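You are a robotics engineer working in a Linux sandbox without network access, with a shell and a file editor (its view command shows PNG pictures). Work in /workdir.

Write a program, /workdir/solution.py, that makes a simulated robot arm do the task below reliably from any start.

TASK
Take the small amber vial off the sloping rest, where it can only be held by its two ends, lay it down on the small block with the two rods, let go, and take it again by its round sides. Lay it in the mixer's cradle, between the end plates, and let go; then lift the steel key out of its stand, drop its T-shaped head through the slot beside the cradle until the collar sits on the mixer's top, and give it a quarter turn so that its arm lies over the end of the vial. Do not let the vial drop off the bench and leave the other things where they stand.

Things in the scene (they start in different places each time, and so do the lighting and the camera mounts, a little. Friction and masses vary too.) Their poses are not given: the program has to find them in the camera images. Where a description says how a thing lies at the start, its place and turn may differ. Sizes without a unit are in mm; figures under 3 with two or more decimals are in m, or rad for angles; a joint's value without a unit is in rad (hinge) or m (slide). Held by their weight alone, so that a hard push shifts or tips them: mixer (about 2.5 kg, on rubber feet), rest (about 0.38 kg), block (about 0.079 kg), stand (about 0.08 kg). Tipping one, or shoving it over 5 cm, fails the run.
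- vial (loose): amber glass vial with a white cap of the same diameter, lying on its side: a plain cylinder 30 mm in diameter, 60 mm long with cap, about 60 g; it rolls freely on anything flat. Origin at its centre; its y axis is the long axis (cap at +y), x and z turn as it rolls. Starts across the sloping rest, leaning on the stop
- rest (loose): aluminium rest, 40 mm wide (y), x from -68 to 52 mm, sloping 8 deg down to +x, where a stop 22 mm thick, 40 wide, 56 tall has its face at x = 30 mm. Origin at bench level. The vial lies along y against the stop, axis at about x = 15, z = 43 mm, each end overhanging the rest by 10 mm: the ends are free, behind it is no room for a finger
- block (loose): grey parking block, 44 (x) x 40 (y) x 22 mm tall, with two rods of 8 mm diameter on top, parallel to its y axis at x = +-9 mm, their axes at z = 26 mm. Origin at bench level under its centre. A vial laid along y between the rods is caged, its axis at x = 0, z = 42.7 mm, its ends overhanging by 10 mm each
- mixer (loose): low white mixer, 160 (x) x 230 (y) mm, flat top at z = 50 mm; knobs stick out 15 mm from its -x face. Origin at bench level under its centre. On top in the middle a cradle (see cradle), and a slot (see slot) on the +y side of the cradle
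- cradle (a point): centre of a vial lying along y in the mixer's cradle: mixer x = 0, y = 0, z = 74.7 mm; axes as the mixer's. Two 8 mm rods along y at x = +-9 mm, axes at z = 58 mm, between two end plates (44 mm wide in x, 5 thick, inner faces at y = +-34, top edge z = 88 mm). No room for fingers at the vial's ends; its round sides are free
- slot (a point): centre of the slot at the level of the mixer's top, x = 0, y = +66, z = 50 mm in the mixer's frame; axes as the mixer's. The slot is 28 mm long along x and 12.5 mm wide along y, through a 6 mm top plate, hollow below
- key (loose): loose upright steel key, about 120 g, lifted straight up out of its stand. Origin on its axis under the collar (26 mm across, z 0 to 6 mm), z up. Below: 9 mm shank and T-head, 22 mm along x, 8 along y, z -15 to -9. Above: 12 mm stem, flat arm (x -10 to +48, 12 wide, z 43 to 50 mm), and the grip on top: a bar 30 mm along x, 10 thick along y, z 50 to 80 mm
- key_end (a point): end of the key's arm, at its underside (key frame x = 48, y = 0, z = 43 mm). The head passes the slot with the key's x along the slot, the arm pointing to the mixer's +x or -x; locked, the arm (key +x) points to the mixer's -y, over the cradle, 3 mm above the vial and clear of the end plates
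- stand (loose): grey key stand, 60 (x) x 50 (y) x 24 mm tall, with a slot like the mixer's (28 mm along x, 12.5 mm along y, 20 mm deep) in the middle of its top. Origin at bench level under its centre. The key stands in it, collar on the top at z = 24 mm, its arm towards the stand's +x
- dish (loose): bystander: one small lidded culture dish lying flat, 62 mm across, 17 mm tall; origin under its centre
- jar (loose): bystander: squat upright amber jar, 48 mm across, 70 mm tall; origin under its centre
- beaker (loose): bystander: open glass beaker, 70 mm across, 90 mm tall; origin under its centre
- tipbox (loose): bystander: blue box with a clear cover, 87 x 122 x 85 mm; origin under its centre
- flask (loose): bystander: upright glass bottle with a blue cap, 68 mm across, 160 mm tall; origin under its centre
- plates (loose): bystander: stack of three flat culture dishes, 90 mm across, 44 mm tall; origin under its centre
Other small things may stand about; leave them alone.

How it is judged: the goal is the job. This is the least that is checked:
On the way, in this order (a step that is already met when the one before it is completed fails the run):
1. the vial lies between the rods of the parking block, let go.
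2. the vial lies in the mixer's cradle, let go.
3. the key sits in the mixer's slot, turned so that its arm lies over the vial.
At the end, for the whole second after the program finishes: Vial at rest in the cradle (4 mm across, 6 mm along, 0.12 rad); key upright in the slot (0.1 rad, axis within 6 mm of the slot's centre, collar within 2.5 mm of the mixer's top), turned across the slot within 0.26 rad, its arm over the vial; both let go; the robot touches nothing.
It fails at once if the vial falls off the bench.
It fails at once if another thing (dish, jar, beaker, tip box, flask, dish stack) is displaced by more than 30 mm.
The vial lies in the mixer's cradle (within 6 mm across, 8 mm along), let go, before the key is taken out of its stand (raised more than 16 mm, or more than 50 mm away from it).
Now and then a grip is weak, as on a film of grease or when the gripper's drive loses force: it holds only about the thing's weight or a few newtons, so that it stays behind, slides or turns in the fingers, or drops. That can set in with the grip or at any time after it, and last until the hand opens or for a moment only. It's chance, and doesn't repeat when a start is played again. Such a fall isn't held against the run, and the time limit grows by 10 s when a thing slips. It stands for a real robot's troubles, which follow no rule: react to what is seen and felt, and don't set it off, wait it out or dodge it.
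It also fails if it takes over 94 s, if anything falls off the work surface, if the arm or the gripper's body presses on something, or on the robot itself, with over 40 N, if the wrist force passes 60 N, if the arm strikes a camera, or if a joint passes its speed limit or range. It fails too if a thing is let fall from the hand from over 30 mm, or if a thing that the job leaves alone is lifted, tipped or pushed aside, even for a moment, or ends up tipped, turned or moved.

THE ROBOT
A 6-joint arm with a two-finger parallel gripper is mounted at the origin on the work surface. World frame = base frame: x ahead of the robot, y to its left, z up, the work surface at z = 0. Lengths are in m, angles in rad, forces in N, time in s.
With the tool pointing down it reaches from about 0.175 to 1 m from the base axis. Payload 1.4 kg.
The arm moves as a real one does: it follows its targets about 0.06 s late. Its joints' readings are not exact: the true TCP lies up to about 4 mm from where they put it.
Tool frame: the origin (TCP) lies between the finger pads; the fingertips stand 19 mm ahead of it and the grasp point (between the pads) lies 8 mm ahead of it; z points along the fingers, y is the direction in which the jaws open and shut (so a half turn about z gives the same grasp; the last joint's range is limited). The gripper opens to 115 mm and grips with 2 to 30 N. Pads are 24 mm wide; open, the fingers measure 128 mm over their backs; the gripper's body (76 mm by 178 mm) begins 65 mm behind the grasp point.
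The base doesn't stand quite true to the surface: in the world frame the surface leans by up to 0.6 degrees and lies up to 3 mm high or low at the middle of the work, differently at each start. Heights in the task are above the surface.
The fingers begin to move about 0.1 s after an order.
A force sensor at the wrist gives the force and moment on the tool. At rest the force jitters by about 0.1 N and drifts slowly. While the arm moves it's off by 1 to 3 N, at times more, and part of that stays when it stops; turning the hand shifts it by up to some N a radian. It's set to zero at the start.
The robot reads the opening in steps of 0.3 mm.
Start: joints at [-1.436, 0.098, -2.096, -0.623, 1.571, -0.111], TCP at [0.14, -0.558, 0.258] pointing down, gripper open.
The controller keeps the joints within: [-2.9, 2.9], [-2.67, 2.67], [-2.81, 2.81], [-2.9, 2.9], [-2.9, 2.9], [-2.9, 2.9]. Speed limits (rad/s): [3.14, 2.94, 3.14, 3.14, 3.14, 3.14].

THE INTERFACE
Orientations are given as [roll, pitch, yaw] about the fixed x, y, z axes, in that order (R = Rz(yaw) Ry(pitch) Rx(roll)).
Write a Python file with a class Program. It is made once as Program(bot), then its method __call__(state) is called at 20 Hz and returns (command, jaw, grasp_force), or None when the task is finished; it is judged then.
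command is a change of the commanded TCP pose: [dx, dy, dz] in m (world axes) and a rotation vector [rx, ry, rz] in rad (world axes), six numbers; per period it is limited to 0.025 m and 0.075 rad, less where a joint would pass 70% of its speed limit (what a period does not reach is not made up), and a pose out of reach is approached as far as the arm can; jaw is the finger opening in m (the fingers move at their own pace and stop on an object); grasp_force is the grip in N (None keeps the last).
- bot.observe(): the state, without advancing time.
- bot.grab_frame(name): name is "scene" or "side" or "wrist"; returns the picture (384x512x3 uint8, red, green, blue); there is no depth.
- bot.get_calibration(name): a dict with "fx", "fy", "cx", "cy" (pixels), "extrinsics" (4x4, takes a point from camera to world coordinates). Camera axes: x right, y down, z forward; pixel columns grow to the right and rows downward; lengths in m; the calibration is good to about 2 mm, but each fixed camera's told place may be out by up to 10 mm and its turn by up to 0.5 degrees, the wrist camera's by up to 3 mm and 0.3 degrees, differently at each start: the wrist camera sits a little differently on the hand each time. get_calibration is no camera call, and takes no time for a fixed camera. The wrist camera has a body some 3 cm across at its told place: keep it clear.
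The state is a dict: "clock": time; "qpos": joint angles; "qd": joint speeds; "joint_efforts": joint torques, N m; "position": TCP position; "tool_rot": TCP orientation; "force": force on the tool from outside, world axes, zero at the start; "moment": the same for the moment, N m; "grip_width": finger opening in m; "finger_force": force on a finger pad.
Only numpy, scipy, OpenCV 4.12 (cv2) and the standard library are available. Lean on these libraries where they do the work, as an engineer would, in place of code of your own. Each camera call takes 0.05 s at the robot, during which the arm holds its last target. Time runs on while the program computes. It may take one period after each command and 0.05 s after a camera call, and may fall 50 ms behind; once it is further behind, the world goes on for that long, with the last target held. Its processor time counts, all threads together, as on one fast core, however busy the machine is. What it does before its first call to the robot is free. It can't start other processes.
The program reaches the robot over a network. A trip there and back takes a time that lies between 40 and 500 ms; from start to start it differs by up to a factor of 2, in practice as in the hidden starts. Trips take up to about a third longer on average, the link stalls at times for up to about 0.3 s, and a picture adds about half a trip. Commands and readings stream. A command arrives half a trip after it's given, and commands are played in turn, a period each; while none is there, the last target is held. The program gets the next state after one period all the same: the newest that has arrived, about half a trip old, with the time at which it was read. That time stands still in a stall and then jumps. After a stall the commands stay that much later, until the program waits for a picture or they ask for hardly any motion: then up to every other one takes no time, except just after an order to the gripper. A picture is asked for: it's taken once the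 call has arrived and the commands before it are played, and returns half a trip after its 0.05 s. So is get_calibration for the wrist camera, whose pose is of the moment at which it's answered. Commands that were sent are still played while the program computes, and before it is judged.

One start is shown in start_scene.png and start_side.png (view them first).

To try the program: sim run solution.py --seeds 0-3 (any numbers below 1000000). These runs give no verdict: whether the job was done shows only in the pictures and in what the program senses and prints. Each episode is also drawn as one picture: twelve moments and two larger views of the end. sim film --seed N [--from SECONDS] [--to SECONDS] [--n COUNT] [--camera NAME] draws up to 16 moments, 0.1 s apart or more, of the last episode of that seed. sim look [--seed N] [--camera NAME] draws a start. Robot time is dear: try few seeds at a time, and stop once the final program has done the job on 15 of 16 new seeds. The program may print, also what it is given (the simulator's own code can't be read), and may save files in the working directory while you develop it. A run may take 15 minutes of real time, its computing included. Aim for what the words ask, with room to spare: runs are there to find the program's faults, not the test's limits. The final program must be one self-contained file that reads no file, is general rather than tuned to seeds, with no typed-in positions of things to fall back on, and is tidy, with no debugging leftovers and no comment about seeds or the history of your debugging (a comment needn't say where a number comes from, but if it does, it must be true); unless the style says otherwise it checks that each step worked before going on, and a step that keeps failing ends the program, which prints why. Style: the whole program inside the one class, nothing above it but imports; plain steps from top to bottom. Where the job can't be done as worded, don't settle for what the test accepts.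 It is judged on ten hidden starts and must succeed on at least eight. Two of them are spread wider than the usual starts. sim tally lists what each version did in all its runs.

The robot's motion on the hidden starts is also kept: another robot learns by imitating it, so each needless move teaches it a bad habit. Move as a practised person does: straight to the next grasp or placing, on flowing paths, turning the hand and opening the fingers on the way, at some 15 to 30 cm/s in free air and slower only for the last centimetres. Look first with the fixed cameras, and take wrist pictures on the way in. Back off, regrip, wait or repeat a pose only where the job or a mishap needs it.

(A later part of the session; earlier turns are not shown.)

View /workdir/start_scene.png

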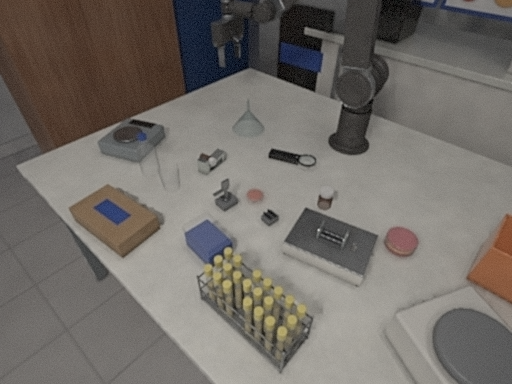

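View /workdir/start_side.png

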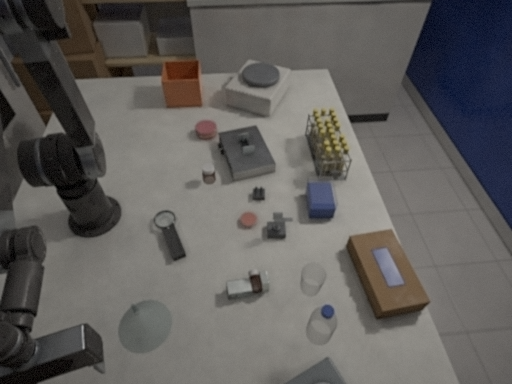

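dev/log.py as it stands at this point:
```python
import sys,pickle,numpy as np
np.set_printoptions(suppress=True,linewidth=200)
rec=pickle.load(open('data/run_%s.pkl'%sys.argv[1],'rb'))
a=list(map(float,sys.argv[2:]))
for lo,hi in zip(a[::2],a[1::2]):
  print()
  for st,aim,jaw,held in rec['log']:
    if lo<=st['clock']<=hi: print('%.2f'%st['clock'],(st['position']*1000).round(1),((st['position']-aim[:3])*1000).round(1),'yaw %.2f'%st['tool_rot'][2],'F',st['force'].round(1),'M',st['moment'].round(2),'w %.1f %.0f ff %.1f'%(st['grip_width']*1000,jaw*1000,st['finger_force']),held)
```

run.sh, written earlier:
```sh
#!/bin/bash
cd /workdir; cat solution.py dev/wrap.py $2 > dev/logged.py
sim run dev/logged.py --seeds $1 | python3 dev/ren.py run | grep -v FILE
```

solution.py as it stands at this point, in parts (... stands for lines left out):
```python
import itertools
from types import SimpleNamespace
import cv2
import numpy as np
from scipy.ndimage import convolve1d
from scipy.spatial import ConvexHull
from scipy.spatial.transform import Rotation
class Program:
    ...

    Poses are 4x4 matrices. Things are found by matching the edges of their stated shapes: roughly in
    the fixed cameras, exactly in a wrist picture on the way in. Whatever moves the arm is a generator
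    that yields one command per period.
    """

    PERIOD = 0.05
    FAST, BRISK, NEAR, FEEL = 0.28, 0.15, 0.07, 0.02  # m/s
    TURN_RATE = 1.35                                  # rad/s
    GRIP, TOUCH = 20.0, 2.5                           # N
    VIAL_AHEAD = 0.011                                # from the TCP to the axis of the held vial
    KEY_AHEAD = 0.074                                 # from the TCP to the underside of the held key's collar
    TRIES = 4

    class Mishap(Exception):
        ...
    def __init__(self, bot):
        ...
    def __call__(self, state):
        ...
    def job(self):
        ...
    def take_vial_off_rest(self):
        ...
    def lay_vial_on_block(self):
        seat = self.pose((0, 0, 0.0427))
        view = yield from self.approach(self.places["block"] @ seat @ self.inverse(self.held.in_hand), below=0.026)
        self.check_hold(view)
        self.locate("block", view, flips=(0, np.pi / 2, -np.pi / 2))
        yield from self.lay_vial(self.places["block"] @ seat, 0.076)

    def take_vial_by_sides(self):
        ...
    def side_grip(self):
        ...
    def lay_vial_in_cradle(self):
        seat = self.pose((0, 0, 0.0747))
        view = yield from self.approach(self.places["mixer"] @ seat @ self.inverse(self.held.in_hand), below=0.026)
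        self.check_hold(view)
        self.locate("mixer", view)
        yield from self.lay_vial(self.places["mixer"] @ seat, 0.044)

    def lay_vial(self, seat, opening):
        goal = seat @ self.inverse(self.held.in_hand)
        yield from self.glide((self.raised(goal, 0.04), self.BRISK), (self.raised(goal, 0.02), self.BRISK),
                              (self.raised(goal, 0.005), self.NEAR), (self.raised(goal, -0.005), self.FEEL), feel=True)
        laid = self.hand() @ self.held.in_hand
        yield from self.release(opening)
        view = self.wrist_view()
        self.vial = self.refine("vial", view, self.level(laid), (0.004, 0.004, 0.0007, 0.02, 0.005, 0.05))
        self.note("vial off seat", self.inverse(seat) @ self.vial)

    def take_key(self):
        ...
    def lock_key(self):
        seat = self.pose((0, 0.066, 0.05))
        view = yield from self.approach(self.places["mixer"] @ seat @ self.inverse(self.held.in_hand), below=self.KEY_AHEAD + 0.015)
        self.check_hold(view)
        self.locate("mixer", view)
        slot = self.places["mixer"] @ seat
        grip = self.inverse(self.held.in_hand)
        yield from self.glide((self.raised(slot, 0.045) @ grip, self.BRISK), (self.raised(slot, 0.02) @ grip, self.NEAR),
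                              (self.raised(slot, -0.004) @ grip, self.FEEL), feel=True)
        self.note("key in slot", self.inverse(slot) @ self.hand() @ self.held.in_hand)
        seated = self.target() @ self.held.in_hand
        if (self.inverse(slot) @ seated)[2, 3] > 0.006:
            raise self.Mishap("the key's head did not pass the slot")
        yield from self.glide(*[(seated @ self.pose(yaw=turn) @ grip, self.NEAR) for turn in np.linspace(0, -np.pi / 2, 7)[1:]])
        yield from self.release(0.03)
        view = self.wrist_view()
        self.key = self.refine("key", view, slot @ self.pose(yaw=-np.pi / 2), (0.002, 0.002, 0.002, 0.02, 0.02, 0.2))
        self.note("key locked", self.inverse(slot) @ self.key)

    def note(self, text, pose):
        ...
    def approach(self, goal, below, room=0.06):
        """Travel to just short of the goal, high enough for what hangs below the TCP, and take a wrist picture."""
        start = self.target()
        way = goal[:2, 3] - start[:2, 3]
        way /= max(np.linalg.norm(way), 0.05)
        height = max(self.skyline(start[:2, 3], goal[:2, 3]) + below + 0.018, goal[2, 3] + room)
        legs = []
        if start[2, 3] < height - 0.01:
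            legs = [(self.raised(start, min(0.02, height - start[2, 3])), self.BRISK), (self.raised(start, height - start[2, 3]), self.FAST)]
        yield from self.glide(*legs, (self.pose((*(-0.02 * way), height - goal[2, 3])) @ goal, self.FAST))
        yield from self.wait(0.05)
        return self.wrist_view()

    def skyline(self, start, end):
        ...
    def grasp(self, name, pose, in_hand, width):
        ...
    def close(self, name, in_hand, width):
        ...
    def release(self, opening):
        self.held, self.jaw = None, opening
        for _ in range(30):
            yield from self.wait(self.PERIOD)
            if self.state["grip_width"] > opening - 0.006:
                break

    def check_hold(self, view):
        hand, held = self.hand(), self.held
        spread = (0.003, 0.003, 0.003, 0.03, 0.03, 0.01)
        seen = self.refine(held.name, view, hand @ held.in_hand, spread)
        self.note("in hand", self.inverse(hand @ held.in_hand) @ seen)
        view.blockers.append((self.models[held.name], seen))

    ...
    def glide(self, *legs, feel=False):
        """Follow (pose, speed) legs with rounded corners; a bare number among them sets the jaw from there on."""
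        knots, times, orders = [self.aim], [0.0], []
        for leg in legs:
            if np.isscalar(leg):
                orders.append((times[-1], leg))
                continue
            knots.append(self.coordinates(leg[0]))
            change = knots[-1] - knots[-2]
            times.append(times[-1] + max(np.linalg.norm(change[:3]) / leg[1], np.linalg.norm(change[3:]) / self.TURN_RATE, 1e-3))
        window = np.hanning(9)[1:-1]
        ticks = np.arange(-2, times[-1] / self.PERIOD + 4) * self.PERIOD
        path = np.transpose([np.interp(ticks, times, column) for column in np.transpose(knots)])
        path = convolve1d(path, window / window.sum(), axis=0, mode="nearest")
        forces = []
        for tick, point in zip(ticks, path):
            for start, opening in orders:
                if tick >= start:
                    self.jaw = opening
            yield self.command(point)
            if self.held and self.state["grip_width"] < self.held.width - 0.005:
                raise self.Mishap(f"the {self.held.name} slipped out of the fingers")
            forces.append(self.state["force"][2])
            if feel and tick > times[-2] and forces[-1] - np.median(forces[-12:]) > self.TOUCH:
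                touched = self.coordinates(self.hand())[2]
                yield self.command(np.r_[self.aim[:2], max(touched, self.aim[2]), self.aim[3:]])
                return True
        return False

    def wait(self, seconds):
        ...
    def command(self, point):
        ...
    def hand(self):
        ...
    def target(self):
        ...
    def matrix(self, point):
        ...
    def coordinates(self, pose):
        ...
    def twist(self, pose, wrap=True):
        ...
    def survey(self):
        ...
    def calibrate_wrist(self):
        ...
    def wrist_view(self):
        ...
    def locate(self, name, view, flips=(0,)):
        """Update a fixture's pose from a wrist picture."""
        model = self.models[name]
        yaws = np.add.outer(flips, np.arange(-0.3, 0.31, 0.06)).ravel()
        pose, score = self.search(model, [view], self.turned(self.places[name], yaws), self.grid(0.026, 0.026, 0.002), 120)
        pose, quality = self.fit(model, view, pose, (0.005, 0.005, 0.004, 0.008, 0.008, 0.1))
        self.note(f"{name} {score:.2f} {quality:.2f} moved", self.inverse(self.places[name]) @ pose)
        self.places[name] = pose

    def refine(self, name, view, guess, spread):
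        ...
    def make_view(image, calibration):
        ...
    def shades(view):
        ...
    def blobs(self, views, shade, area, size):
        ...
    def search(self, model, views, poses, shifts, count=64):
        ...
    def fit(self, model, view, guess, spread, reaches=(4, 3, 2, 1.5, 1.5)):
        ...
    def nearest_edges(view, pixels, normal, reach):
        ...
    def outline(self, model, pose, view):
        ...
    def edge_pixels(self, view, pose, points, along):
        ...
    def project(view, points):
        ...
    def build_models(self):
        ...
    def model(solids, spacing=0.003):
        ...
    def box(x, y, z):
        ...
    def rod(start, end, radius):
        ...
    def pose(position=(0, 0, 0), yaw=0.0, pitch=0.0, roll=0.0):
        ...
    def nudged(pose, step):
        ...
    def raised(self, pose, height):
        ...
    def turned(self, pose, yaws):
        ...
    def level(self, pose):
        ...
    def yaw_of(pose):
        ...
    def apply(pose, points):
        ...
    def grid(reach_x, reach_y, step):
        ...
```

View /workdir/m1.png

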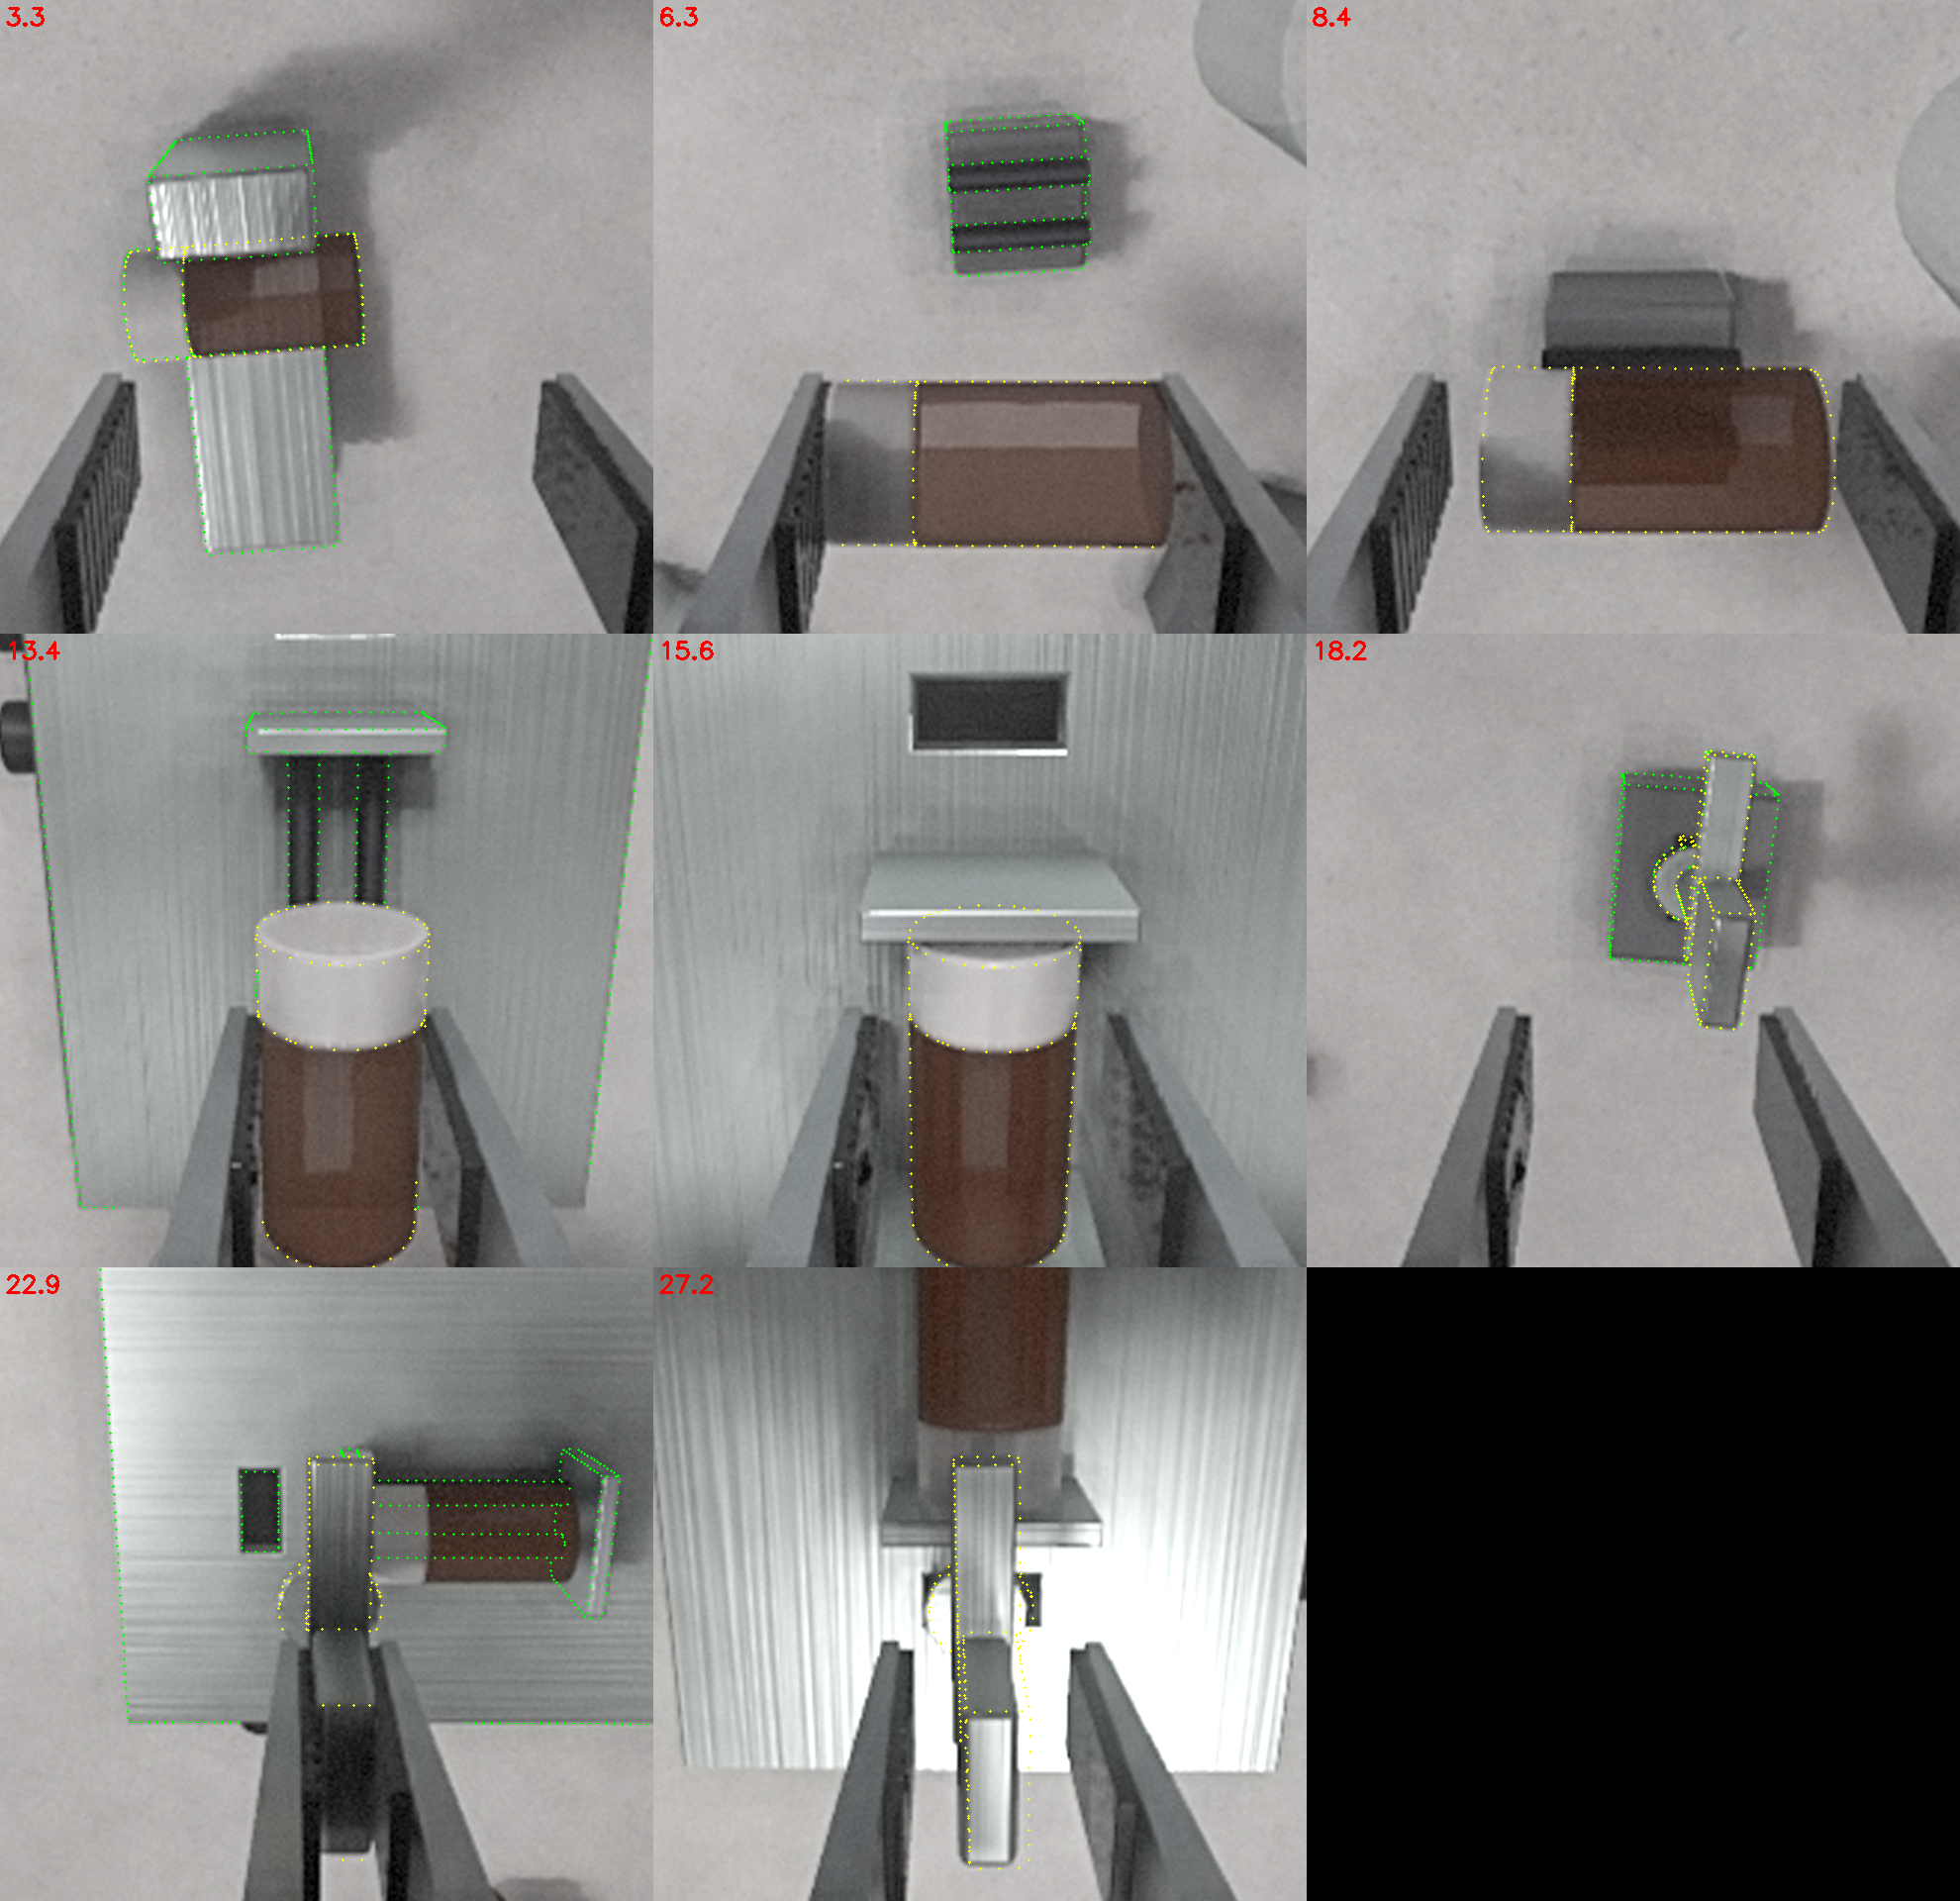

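```bash
cd /workdir; python3 dev/log.py 13 2.6 3.7 5.8 6.8 22.3 23.3 | cut -c1-75; python3 -c "
import pickle
r=pickle.load(open('data/run_13.pkl','rb'))
for n,im,st in r['pics']: print(n,st['clock'],(st['position']*1000).round(1),st['qd'].round(3))"
```

```text

2.60 [ 345.1 -237.   159.8] [-29.4 -44.7  15.7] yaw -0.85 F [ 0.2 -0.   0.7
2.65 [ 352.4 -225.6  156.3] [-29.4 -44.8  15.8] yaw -0.83 F [-0.1 -0.5 -0.1
2.70 [ 359.7 -214.3  152.8] [-29.4 -44.7  15.7] yaw -0.81 F [ 0.9 -0.1 -0.3
2.75 [ 367.  -202.8  149.2] [-29.  -44.1  15.5] yaw -0.80 F [0.2 0.1 0.3] M
2.80 [ 374.2 -191.4  145.6] [-27.8 -41.9  14.7] yaw -0.78 F [0.1 0.4 0.2] M
2.84 [ 380.  -181.7  142.4] [-26.4 -38.9  13.6] yaw -0.77 F [-0.  -0.2  0.3
2.90 [ 388.1 -168.4  138.1] [-20.8 -29.5  10.4] yaw -0.75 F [-0.6  0.4  0.2
2.95 [ 394.8 -157.6  134.6] [-15.1 -20.4   7.5] yaw -0.73 F [0.5 0.5 0.2] M
3.00 [ 400.7 -148.3  131.4] [ -9.5 -11.5   4.4] yaw -0.72 F [-0.2  0.6  0.1
3.05 [ 405.1 -141.3  128.9] [-5.1 -4.5  1.9] yaw -0.70 F [ 0.4  0.9 -0.5] M
3.09 [ 407.5 -137.7  127.5] [-2.5 -1.1  0.2] yaw -0.70 F [ 0.2  0.9 -0.2] M
3.33 [ 409.7 -137.2  128.2] [-0.8 -1.   2. ] yaw -0.70 F [ 0.1 -0.2  0. ] M
3.37 [ 409.7 -137.5  128.5] [-2.  -2.4  4.5] yaw -0.70 F [ 0.1 -0.  -0.1] M
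3.42 [ 410.  -137.8  128.7] [-3.9 -4.4  8.5] yaw -0.70 F [ 0.3 -0.1 -0.2] M
3.48 [ 410.4 -137.9  128.9] [-6.2 -6.9 13.9] yaw -0.70 F [-0.2  0.1  0.2] M
3.52 [ 411.4 -137.9  128.6] [-8.2 -9.4 19.5] yaw -0.70 F [-0.2  0.1  0.5] M
3.58 [ 413.1 -137.1  126.9] [ -9.1 -10.9  24.2] yaw -0.69 F [ 0.  -0.2  0.5
3.62 [ 415.2 -135.7  124. ] [ -9.  -11.2  28. ] yaw -0.68 F [-0.  -0.1  0.6
3.67 [ 418.5 -132.9  117.8] [-6.8 -9.3 28.8] yaw -0.66 F [ 0.2 -0.5  0.3] M

5.82 [ 537.6 -177.9  135.8] [-49.6  25.3   1.8] yaw -0.08 F [-0.3  0.6 -0.8
5.86 [ 548.1 -183.1  136.1] [-48.1  24.6   2.1] yaw -0.03 F [ 0.2  0.2 -0.6
5.92 [ 564.9 -191.4  136.5] [-37.5  19.4   2.5] yaw 0.05 F [0.1 0.1 0. ] M 
5.97 [ 577.3 -197.5  136.7] [-28.4  14.9   2.7] yaw 0.11 F [0.9 0.2 0.7] M 
6.03 [ 588.9 -203.3  136.8] [-18.    9.7   2.8] yaw 0.16 F [ 0.8 -0.4  0.1]
6.08 [ 598.6 -208.1  136.8] [-8.4  5.   2.8] yaw 0.20 F [ 1.4 -0.4 -0.5] M 
6.12 [ 604.6 -211.1  136.7] [-2.5  2.   2.7] yaw 0.22 F [ 2.2 -0.7 -0.8] M 
6.17 [ 609.1 -213.3  136.4] [ 2.  -0.4  2.2] yaw 0.24 F [ 1.6 -0.4 -0.4] M 
6.41 [ 606.4 -212.7  134.8] [-1.3  0.4  1.6] yaw 0.25 F [ 0.4 -0.1 -0.5] M 
6.45 [ 606.4 -212.8  134.9] [-2.7  0.6  4.1] yaw 0.25 F [ 0.6 -0.4 -0.3] M 
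6.49 [ 606.5 -213.   135. ] [-5.   1.   8.2] yaw 0.25 F [ 0.6 -0.3 -0.6] M 
6.56 [ 606.9 -213.3  135.2] [-7.8  1.5 13.8] yaw 0.25 F [ 0.6 -0.3 -0.3] M 
6.61 [ 608.  -213.8  134.7] [-10.4   1.9  19.5] yaw 0.25 F [ 0.2 -0.2 -0.4]
6.66 [ 609.9 -214.7  132.9] [-12.2   1.9  24.1] yaw 0.26 F [ 0.2 -0.3 -0.3]
6.71 [ 612.7 -215.9  129.2] [-13.    1.6  26.9] yaw 0.26 F [-0.3 -0.6  0.1]
6.76 [ 616.1 -217.   123.4] [-12.5   1.2  27.7] yaw 0.27 F [ 0.3 -0.8 -0.3]
6.78 [ 617.9 -217.5  119.9] [-12.8   1.2  31. ] yaw 0.28 F [ 1.1 -0.7 -0.4]
6.78 [ 617.9 -217.5  119.9] [-14.    1.5  37.6] yaw 0.28 F [ 1.1 -0.7 -0.4]
6.78 [ 617.9 -217.5  119.9] [-14.4   1.6  43.8] yaw 0.28 F [ 1.1 -0.7 -0.4]

22.32 [615.6 121.3 197. ] [-17.2 -84.8  -0. ] yaw -0.11 F [ 1.2 -0.9 -0.9] 
22.38 [619.3 139.6 197. ] [-13.4 -66.5  -0. ] yaw -0.11 F [ 0.3 -0.1 -0.1] 
22.43 [622.1 153.3 197. ] [-10.4 -52.7   0.8] yaw -0.11 F [-0.1  0.  -1.4] 
22.90 [632.2 205.4 196. ] [-0.5 -1.2  0.8] yaw -0.11 F [ 0.5 -0.3 -1.1] M [
22.95 [632.3 205.4 196.3] [-0.8 -2.9  3.3] yaw -0.11 F [ 0.6 -0.3 -1.1] M [
23.00 [632.3 205.4 196.3] [-1.4 -5.6  7.1] yaw -0.11 F [ 0.6 -0.2 -1.2] M [
23.05 [632.3 205.4 196.3] [-2.1 -9.2 12. ] yaw -0.11 F [ 0.5 -0.4 -0.9] M [
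23.07 [632.4 205.5 196.2] [ -2.8 -12.9  17.5] yaw -0.11 F [ 0.5 -0.4 -1.2] 
23.07 [632.4 205.5 196.2] [ -3.5 -16.   22.8] yaw -0.11 F [ 0.5 -0.4 -1.2] 
23.07 [632.4 205.5 196.2] [ -3.9 -18.1  27.4] yaw -0.11 F [ 0.5 -0.4 -1.2] 
23.25 [633.8 211.  188.7] [ -2.7 -13.8  24. ] yaw -0.11 F [ 0.2 -0.1 -1.8] 
23.29 [633.6 211.1 187.8] [ -3.  -14.1  26.9] yaw -0.11 F [ 0.3 -0.4 -1.7] 
scene 0.1083 [ 139.8 -557.   256.3] [ 0.001  0.002  0.001 -0.001  0.002 -0.002]
side 0.275 [ 139.8 -557.   256.3] [ 0.002  0.001  0.    -0.004 -0.002 -0.002]
wrist 0.825 [ 139.8 -557.   256.3] [ 0.001 -0.002  0.    -0.001 -0.002 -0.002]
wrist 3.275 [ 409.6 -136.7  127.8] [-0.02  -0.023  0.002 -0.    -0.004  0.002]
wrist 6.35 [ 606.8 -212.7  134.7] [-0.003 -0.021 -0.037  0.    -0.003  0.   ]
wrist 8.45 [ 633.2 -219.9   54.8] [-0.004  0.003  0.    -0.002  0.003  0.004]
wrist 13.3917 [623.9 139.  147.3] [-0.009  0.008 -0.    -0.001 -0.001  0.002]
wrist 15.5583 [629.6 160.   86.3] [-0.     0.001 -0.002  0.002 -0.    -0.   ]
wrist 18.225 [ 521.2 -313.8  162.8] [ 0.009 -0.    -0.005 -0.001  0.003 -0.003]
wrist 22.85 [632.4 205.6 196. ] [-0.005 -0.014 -0.013 -0.002 -0.002  0.002]
wrist 27.1833 [636.9 225.4 121.1] [ 0.001 -0.002  0.002  0.002 -0.001  0.   ]
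```

```bash
cd /workdir; python3 - <<'E'
s=open('solution.py').read()
def rep(a,b,n=1):
    global s
    assert s.count(a)>=1,a
    s=s.replace(a,b)
rep("0.28, 0.15, 0.07, 0.02 ","0.28, 0.16, 0.08, 0.03 ")
rep("20.0, 2.5 ","14.0, 3.0 ")
rep("(self.raised(goal, -0.005), self.FEEL)","(goal, self.FEEL)")
rep("(self.raised(slot, -0.004) @ grip","(self.raised(slot, -0.0005) @ grip")
rep("""        yield from self.glide(*legs, (self.pose((*(-0.02 * way), height - goal[2, 3])) @ goal, self.FAST))
        yield from self.wait(0.05)
""","""        legs += [(self.pose((*(-short * way), height - goal[2, 3])) @ goal, speed) for short, speed in ((0.04, self.FAST), (0.02, self.NEAR))]
        yield from self.glide(*legs)
""")
rep("np.hanning(9)[1:-1]","np.hanning(11)[1:-1]")
rep("np.arange(-2, times[-1] / self.PERIOD + 4)","np.arange(-3, times[-1] / self.PERIOD + 5)")
rep("""        for _ in range(30):
            yield from self.wait(self.PERIOD)
            if self.state["grip_width"] > opening - 0.006:
                break
""","""        yield from self.wait(0.25)
""")
rep("""        view.blockers.append((self.models[held.name], seen))""","""        view.blockers.append((self.models[held.name], seen))
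        held.in_hand = self.inverse(hand) @ seen""")
rep("spread = (0.003, 0.003, 0.003, 0.03, 0.03, 0.01)","spread = (0.003, 0.0005, 0.0015, 0.002, 0.02, 0.003) if held.name == 'key' else (0.003, 0.003, 0.0015, 0.01, 0.002, 0.003)")
rep("""        self.places[name] = pose

    def refine""","""        if name == "rest":
            for other in self.places:
                self.places[other] = self.pose(pose[:3, 3] - before[:3, 3]) @ self.places[other]
        self.places[name] = pose

    def refine""")
rep("        model = self.models[name]\n","        model, before = self.models[name], self.places[name]\n")
rep("(0.005, 0.005, 0.004, 0.008, 0.008, 0.1)","(0.005, 0.005, 0.002, 0.008, 0.008, 0.1)")
rep("""        self.check_hold(view)
        self.locate("mixer", view)
        slot""","""        self.check_hold(view)
        view.blockers.append((self.models["vial"], self.vial))
        self.locate("mixer", view)
        slot""")
open('solution.py','w').write(s)
E
dev/run.sh 0-7 | grep -v refine
```

```text
seed 0: ran (28.52 s, 0.39 s of it while the program computed)
  peaks (forces smoothed over 0.04 s; joint_speed as a share of its limit): {'wrist_N': 10.86, 'joint_speed': 0.43}
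  printed:
    0.88 mount 0.80 [-2.8  0.8 -1.5] [ 0.1 -0.   0. ]
    3.80 rest 0.50 0.70 moved [10.5  1.9 -1. ] [0.2 0.2 7. ]
    7.27 in hand [-1.2 -0.8  1.9] [-0.2  0.   0. ]
    7.27 block 0.63 0.86 moved [ 1.8  1.7 -0.3] [-0.   0.1  0.6]
    8.72 vial off seat [ 0.3 -0.4  1.3] [ 0.4 -0.1  0.3]
    13.48 in hand [-0.1 -0.4  1.4] [0.2 0.  0. ]
    13.48 mixer 0.41 0.79 moved [ 2.5 -0.7  5.1] [0.3 0.1 0. ]
    14.93 vial off seat [-0.2  1.4  0.2] [ 1.1 -0.1  0.2]
    17.63 stand 0.43 0.74 moved [ 0.8 -0.5 -1.1] [ 0.3 -0.2 -3.4]
    22.10 in hand [-0.6  0.1  0.5] [-0.   0.3  0. ]
    22.10 mixer 0.64 0.79 moved [ 0.8  0.4 -0.4] [-0.   0.1 -0.1]
    23.70 key in slot [0.1 0.2 2. ] [-0.  -0.1 -0. ]
    26.00 key locked [-0.9 -0.5 -0.5] [  0.    0.4 -89.2]
seed 1: ran (29.51 s, 0.41 s of it while the program computed)
  peaks (forces smoothed over 0.04 s; joint_speed as a share of its limit): {'wrist_N': 5.03, 'joint_speed': 0.43}
  printed:
    0.94 mount 0.78 [-2.5 -2.1 -1. ] [ 0.1 -0.   0.1]
    4.11 rest 0.47 0.70 moved [-3.8  1.9 -1. ] [ 0.3  0.  -4.8]
    7.83 in hand [-0.7 -0.7  0.4] [-0.1 -0.  -0. ]
    7.83 block 0.55 0.77 moved [ 3.6 -1.2 -1.1] [-0.1 -0.   2.6]
    9.50 vial off seat [ 0.2 -0.9  1.2] [0.3 0.  0.1]
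    15.08 in hand [-0.2 -0.2  1.6] [0.3 0.  0.1]
    15.08 mixer 0.41 0.74 moved [1.7 3.7 2.2] [0.1 0.4 1.8]
    16.63 vial off seat [-0.3  0.9  0.2] [ 1.2 -0.4 -0.1]
    19.16 stand 0.48 0.72 moved [ 3.1  1.8 -0.8] [-0.  -0.1 -2. ]
    23.38 in hand [ 0.3  0.1 -0.1] [-0.  -0.4  0. ]
    23.38 mixer 0.57 0.75 moved [ 0.7 -0.3 -1.1] [-0.2 -0.1 -0.3]
    25.02 key in slot [-0.1  0.1 -0.9] [-0. -0. -0.]
    27.18 key locked [-0.6  0.5  0.3] [  0.    0.  -89.7]
seed 2: ran (24.79 s, 0.48 s of it while the program computed)
  peaks (forces smoothed over 0.04 s; joint_speed as a share of its limit): {'wrist_N': 2.97, 'joint_speed': 0.44}
  printed:
    1.05 mount 0.80 [-3.5  0.2 -0.1] [-0.  -0.   0.2]
    4.33 rest 0.46 0.77 moved [ -2.3 -14.5  -2.9] [ 0.1 -0.4 -1.5]
    7.67 in hand [-1.5 -0.8  0.8] [-0.1  0.   0. ]
    7.67 block 0.61 0.80 moved [-1.6 18.8 -1.5] [-0.  -0.1 -5.3]
    9.28 vial off seat [-0.1 -0.4  1. ] [ 0.   0.1 -0.9]
    14.95 in hand [ 0.2 -0.4  0.9] [ 0.4  0.  -0. ]
    14.95 mixer 0.39 0.77 moved [-1.5  5.3  5.9] [ 0.5 -0.3 -0.1]
    16.47 vial off seat [-0.5  1.8 -0.1] [1.3 0.3 0.1]
    19.66 stand 0.26 0.40 moved [ 5.   1.7 -0.2] [   0.3    0.  -177.1]
    Giving up: the fingers closed to 0 mm on the key
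seed 3: ran (26.3 s, 0.44 s of it while the program computed)
  peaks (forces smoothed over 0.04 s; joint_speed as a share of its limit): {'wrist_N': 4.85, 'joint_speed': 0.43}
  printed:
    0.80 mount 0.81 [-1.   0.  -1.7] [ 0.1 -0.   0.1]
    3.08 rest 0.49 0.76 moved [-1.5 -3.3 -4.6] [-0.1 -0.1 -0.4]
    6.12 in hand [-1.1 -0.7  0.6] [-0.1 -0.   0. ]
    6.12 block 0.57 0.83 moved [-0.7  2.1  0.1] [-0.1 -0.   1.4]
    7.76 vial off seat [0.4 0.5 0.8] [ 0.3  0.  -0.7]
    12.78 in hand [-0.   0.6  2.2] [ 0.5  0.  -0. ]
    12.78 mixer 0.47 0.83 moved [-0.7  8.9  3.6] [ 0.2 -0.8  0.6]
    14.33 vial off seat [-0.3  0.1  0.5] [1.1 0.8 0.1]
    16.55 stand 0.48 0.71 moved [ 5.1  3.4 -0.3] [-0.3 -0.3 -2. ]
    20.30 in hand [-0.1  0.4 -0.6] [-0.   0.1  0.1]
    20.30 mixer 0.65 0.82 moved [0.6 0.  0.3] [ 0.1  0.  -0.2]
    21.99 key in slot [-0.   0.2 -0.9] [-0. -0. -0.]
    23.99 key locked [-0.7 -1.  -0. ] [ -0.4  -0.3 -89.8]
seed 4: ran (21.79 s, 0.44 s of it while the program computed)
  peaks (forces smoothed over 0.04 s; joint_speed as a share of its limit): {'wrist_N': 8.53, 'joint_speed': 0.43}
  printed:
    0.88 mount 0.79 [-0.8 -0.   1.9] [ 0.1 -0.   0. ]
    3.83 rest 0.43 0.65 moved [ 5.  11.8  0. ] [ 0.2  0.2 -3.6]
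    7.60 in hand [-0.1 -0.6  1.8] [-0.1 -0.   0. ]
    7.60 block 0.58 0.72 moved [ 2.5 -3.3  0.3] [-0.1  0.  -0.4]
    9.22 vial off seat [-0.9 -0.6  3. ] [ 0.7 -0.  -0.1]
    14.66 in hand [-0.1  0.1  1.4] [ 0.2 -0.   0. ]
    14.66 mixer 0.43 0.74 moved [ 0.7 -3.8  3.7] [ 0.2 -0.2  0.3]
    16.19 vial off seat [-0.2  0.5  0.3] [ 1.   0.2 -0.2]
    18.41 stand 0.45 0.68 moved [-0.7 -0.6 -0.3] [-0.3 -0.1 -6.3]
    Giving up: the key slipped out of the fingers
seed 5: ran (29.02 s, 0.47 s of it while the program computed)
  peaks (forces smoothed over 0.04 s; joint_speed as a share of its limit): {'wrist_N': 6.21, 'joint_speed': 0.43}
  printed:
    1.12 mount 0.80 [0.7 0.6 0.8] [0.  0.  0.2]
    4.50 rest 0.51 0.74 moved [ 1.8  0.6 -2.9] [ 0.2  0.  -2.8]
    7.42 in hand [-0.8 -0.8  1.2] [-0.1 -0.   0. ]
    7.42 block 0.61 0.77 moved [-1.   1.8  1.3] [-0.2  0.1 -0.3]
    9.15 vial off seat [-2.1 -0.4  0. ] [ 0.5 -0.1 -0.9]
    14.24 in hand [-0.1  0.7  1. ] [0.6 0.  0.1]
    14.24 mixer 0.41 0.82 moved [1.8 2.6 5.8] [ 0.6 -0.3 -0. ]
    15.75 vial off seat [-0.4  0.5  0.3] [1.2 0.3 0.1]
    18.52 stand 0.46 0.75 moved [ 5.3  1.5 -1. ] [-0.2 -0.1 -8.1]
    22.97 in hand [-1.3  0.  -0.2] [-0.   0.1 -0. ]
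    22.97 mixer 0.56 0.74 moved [ 0.8 -0.2 -0.1] [-0.1 -0.1  0.4]
    24.58 key in slot [-0.1  0.1 -0.7] [-0. -0. -0.]
    26.62 key locked [-0.3 -0.3 -1.1] [ -0.6   0.1 -89.6]
seed 6: ran (7.41 s, 0.41 s of it while the program computed)
  peaks (forces smoothed over 0.04 s; joint_speed as a share of its limit): {'wrist_N': 1.86, 'joint_speed': 0.17}
  printed:
    0.95 mount 0.83 [-1.3  0.8 -2.8] [ 0.1 -0.   0.1]
    4.02 rest 0.49 0.75 moved [-3.4 -2.6 -0.5] [-0.1 -0.1 -4.4]
    Giving up: the vial slipped out of the fingers
seed 7: ran (27.05 s, 0.38 s of it while the program computed)
  peaks (forces smoothed over 0.04 s; joint_speed as a share of its limit): {'wrist_N': 6.27, 'joint_speed': 0.43}
  printed:
    0.87 mount 0.80 [-1.3 -0.9 -1.3] [ 0.1 -0.   0.1]
    3.28 rest 0.48 0.71 moved [ 7.2 -4.1 -2.3] [-0.4 -0.2  0.7]
    6.95 in hand [-0.9 -0.8  0.8] [-0.1  0.  -0. ]
    6.95 block 0.51 0.79 moved [2.3 0.4 0.8] [-0.   0.   2.4]
    8.44 vial off seat [0.9 1.  1.8] [ 0.7 -0.  -0.3]
    13.41 in hand [ 0.1 -0.5  1.4] [0.4 0.  0. ]
    13.41 mixer 0.37 0.76 moved [ 2.6 -1.2  5.9] [ 0.4 -0.5  0.2]
    14.88 vial off seat [-0.6  0.8  0.2] [0.8 0.5 0. ]
    17.12 stand 0.46 0.71 moved [ 0.3 -3.   0.1] [-0.  -0.1  3.9]
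    21.07 in hand [0.3 0.4 0.2] [-0.  -0.2  0.1]
    21.07 mixer 0.69 0.82 moved [-0.2 -0.   0. ] [-0.1  0.1  0.1]
    22.68 key in slot [-0.1  0.1 -0.1] [-0. -0. -0.]
    24.73 key locked [-0.4  0.2 -0.7] [ -0.2  -0.1 -89.8]
seed 0 drawn, picture: /workdir/pics/film_44_0.png
seed 1 drawn, picture: /workdir/pics/film_44_1.png
seed 2 drawn, picture: /workdir/pics/film_44_2.png
seed 3 drawn, picture: /workdir/pics/film_44_3.png
seed 4 drawn, picture: /workdir/pics/film_44_4.png
seed 5 drawn, picture: /workdir/pics/film_44_5.png
seed 6 drawn, picture: /workdir/pics/film_44_6.png
seed 7 drawn, picture: /workdir/pics/film_44_7.png
8 run
```

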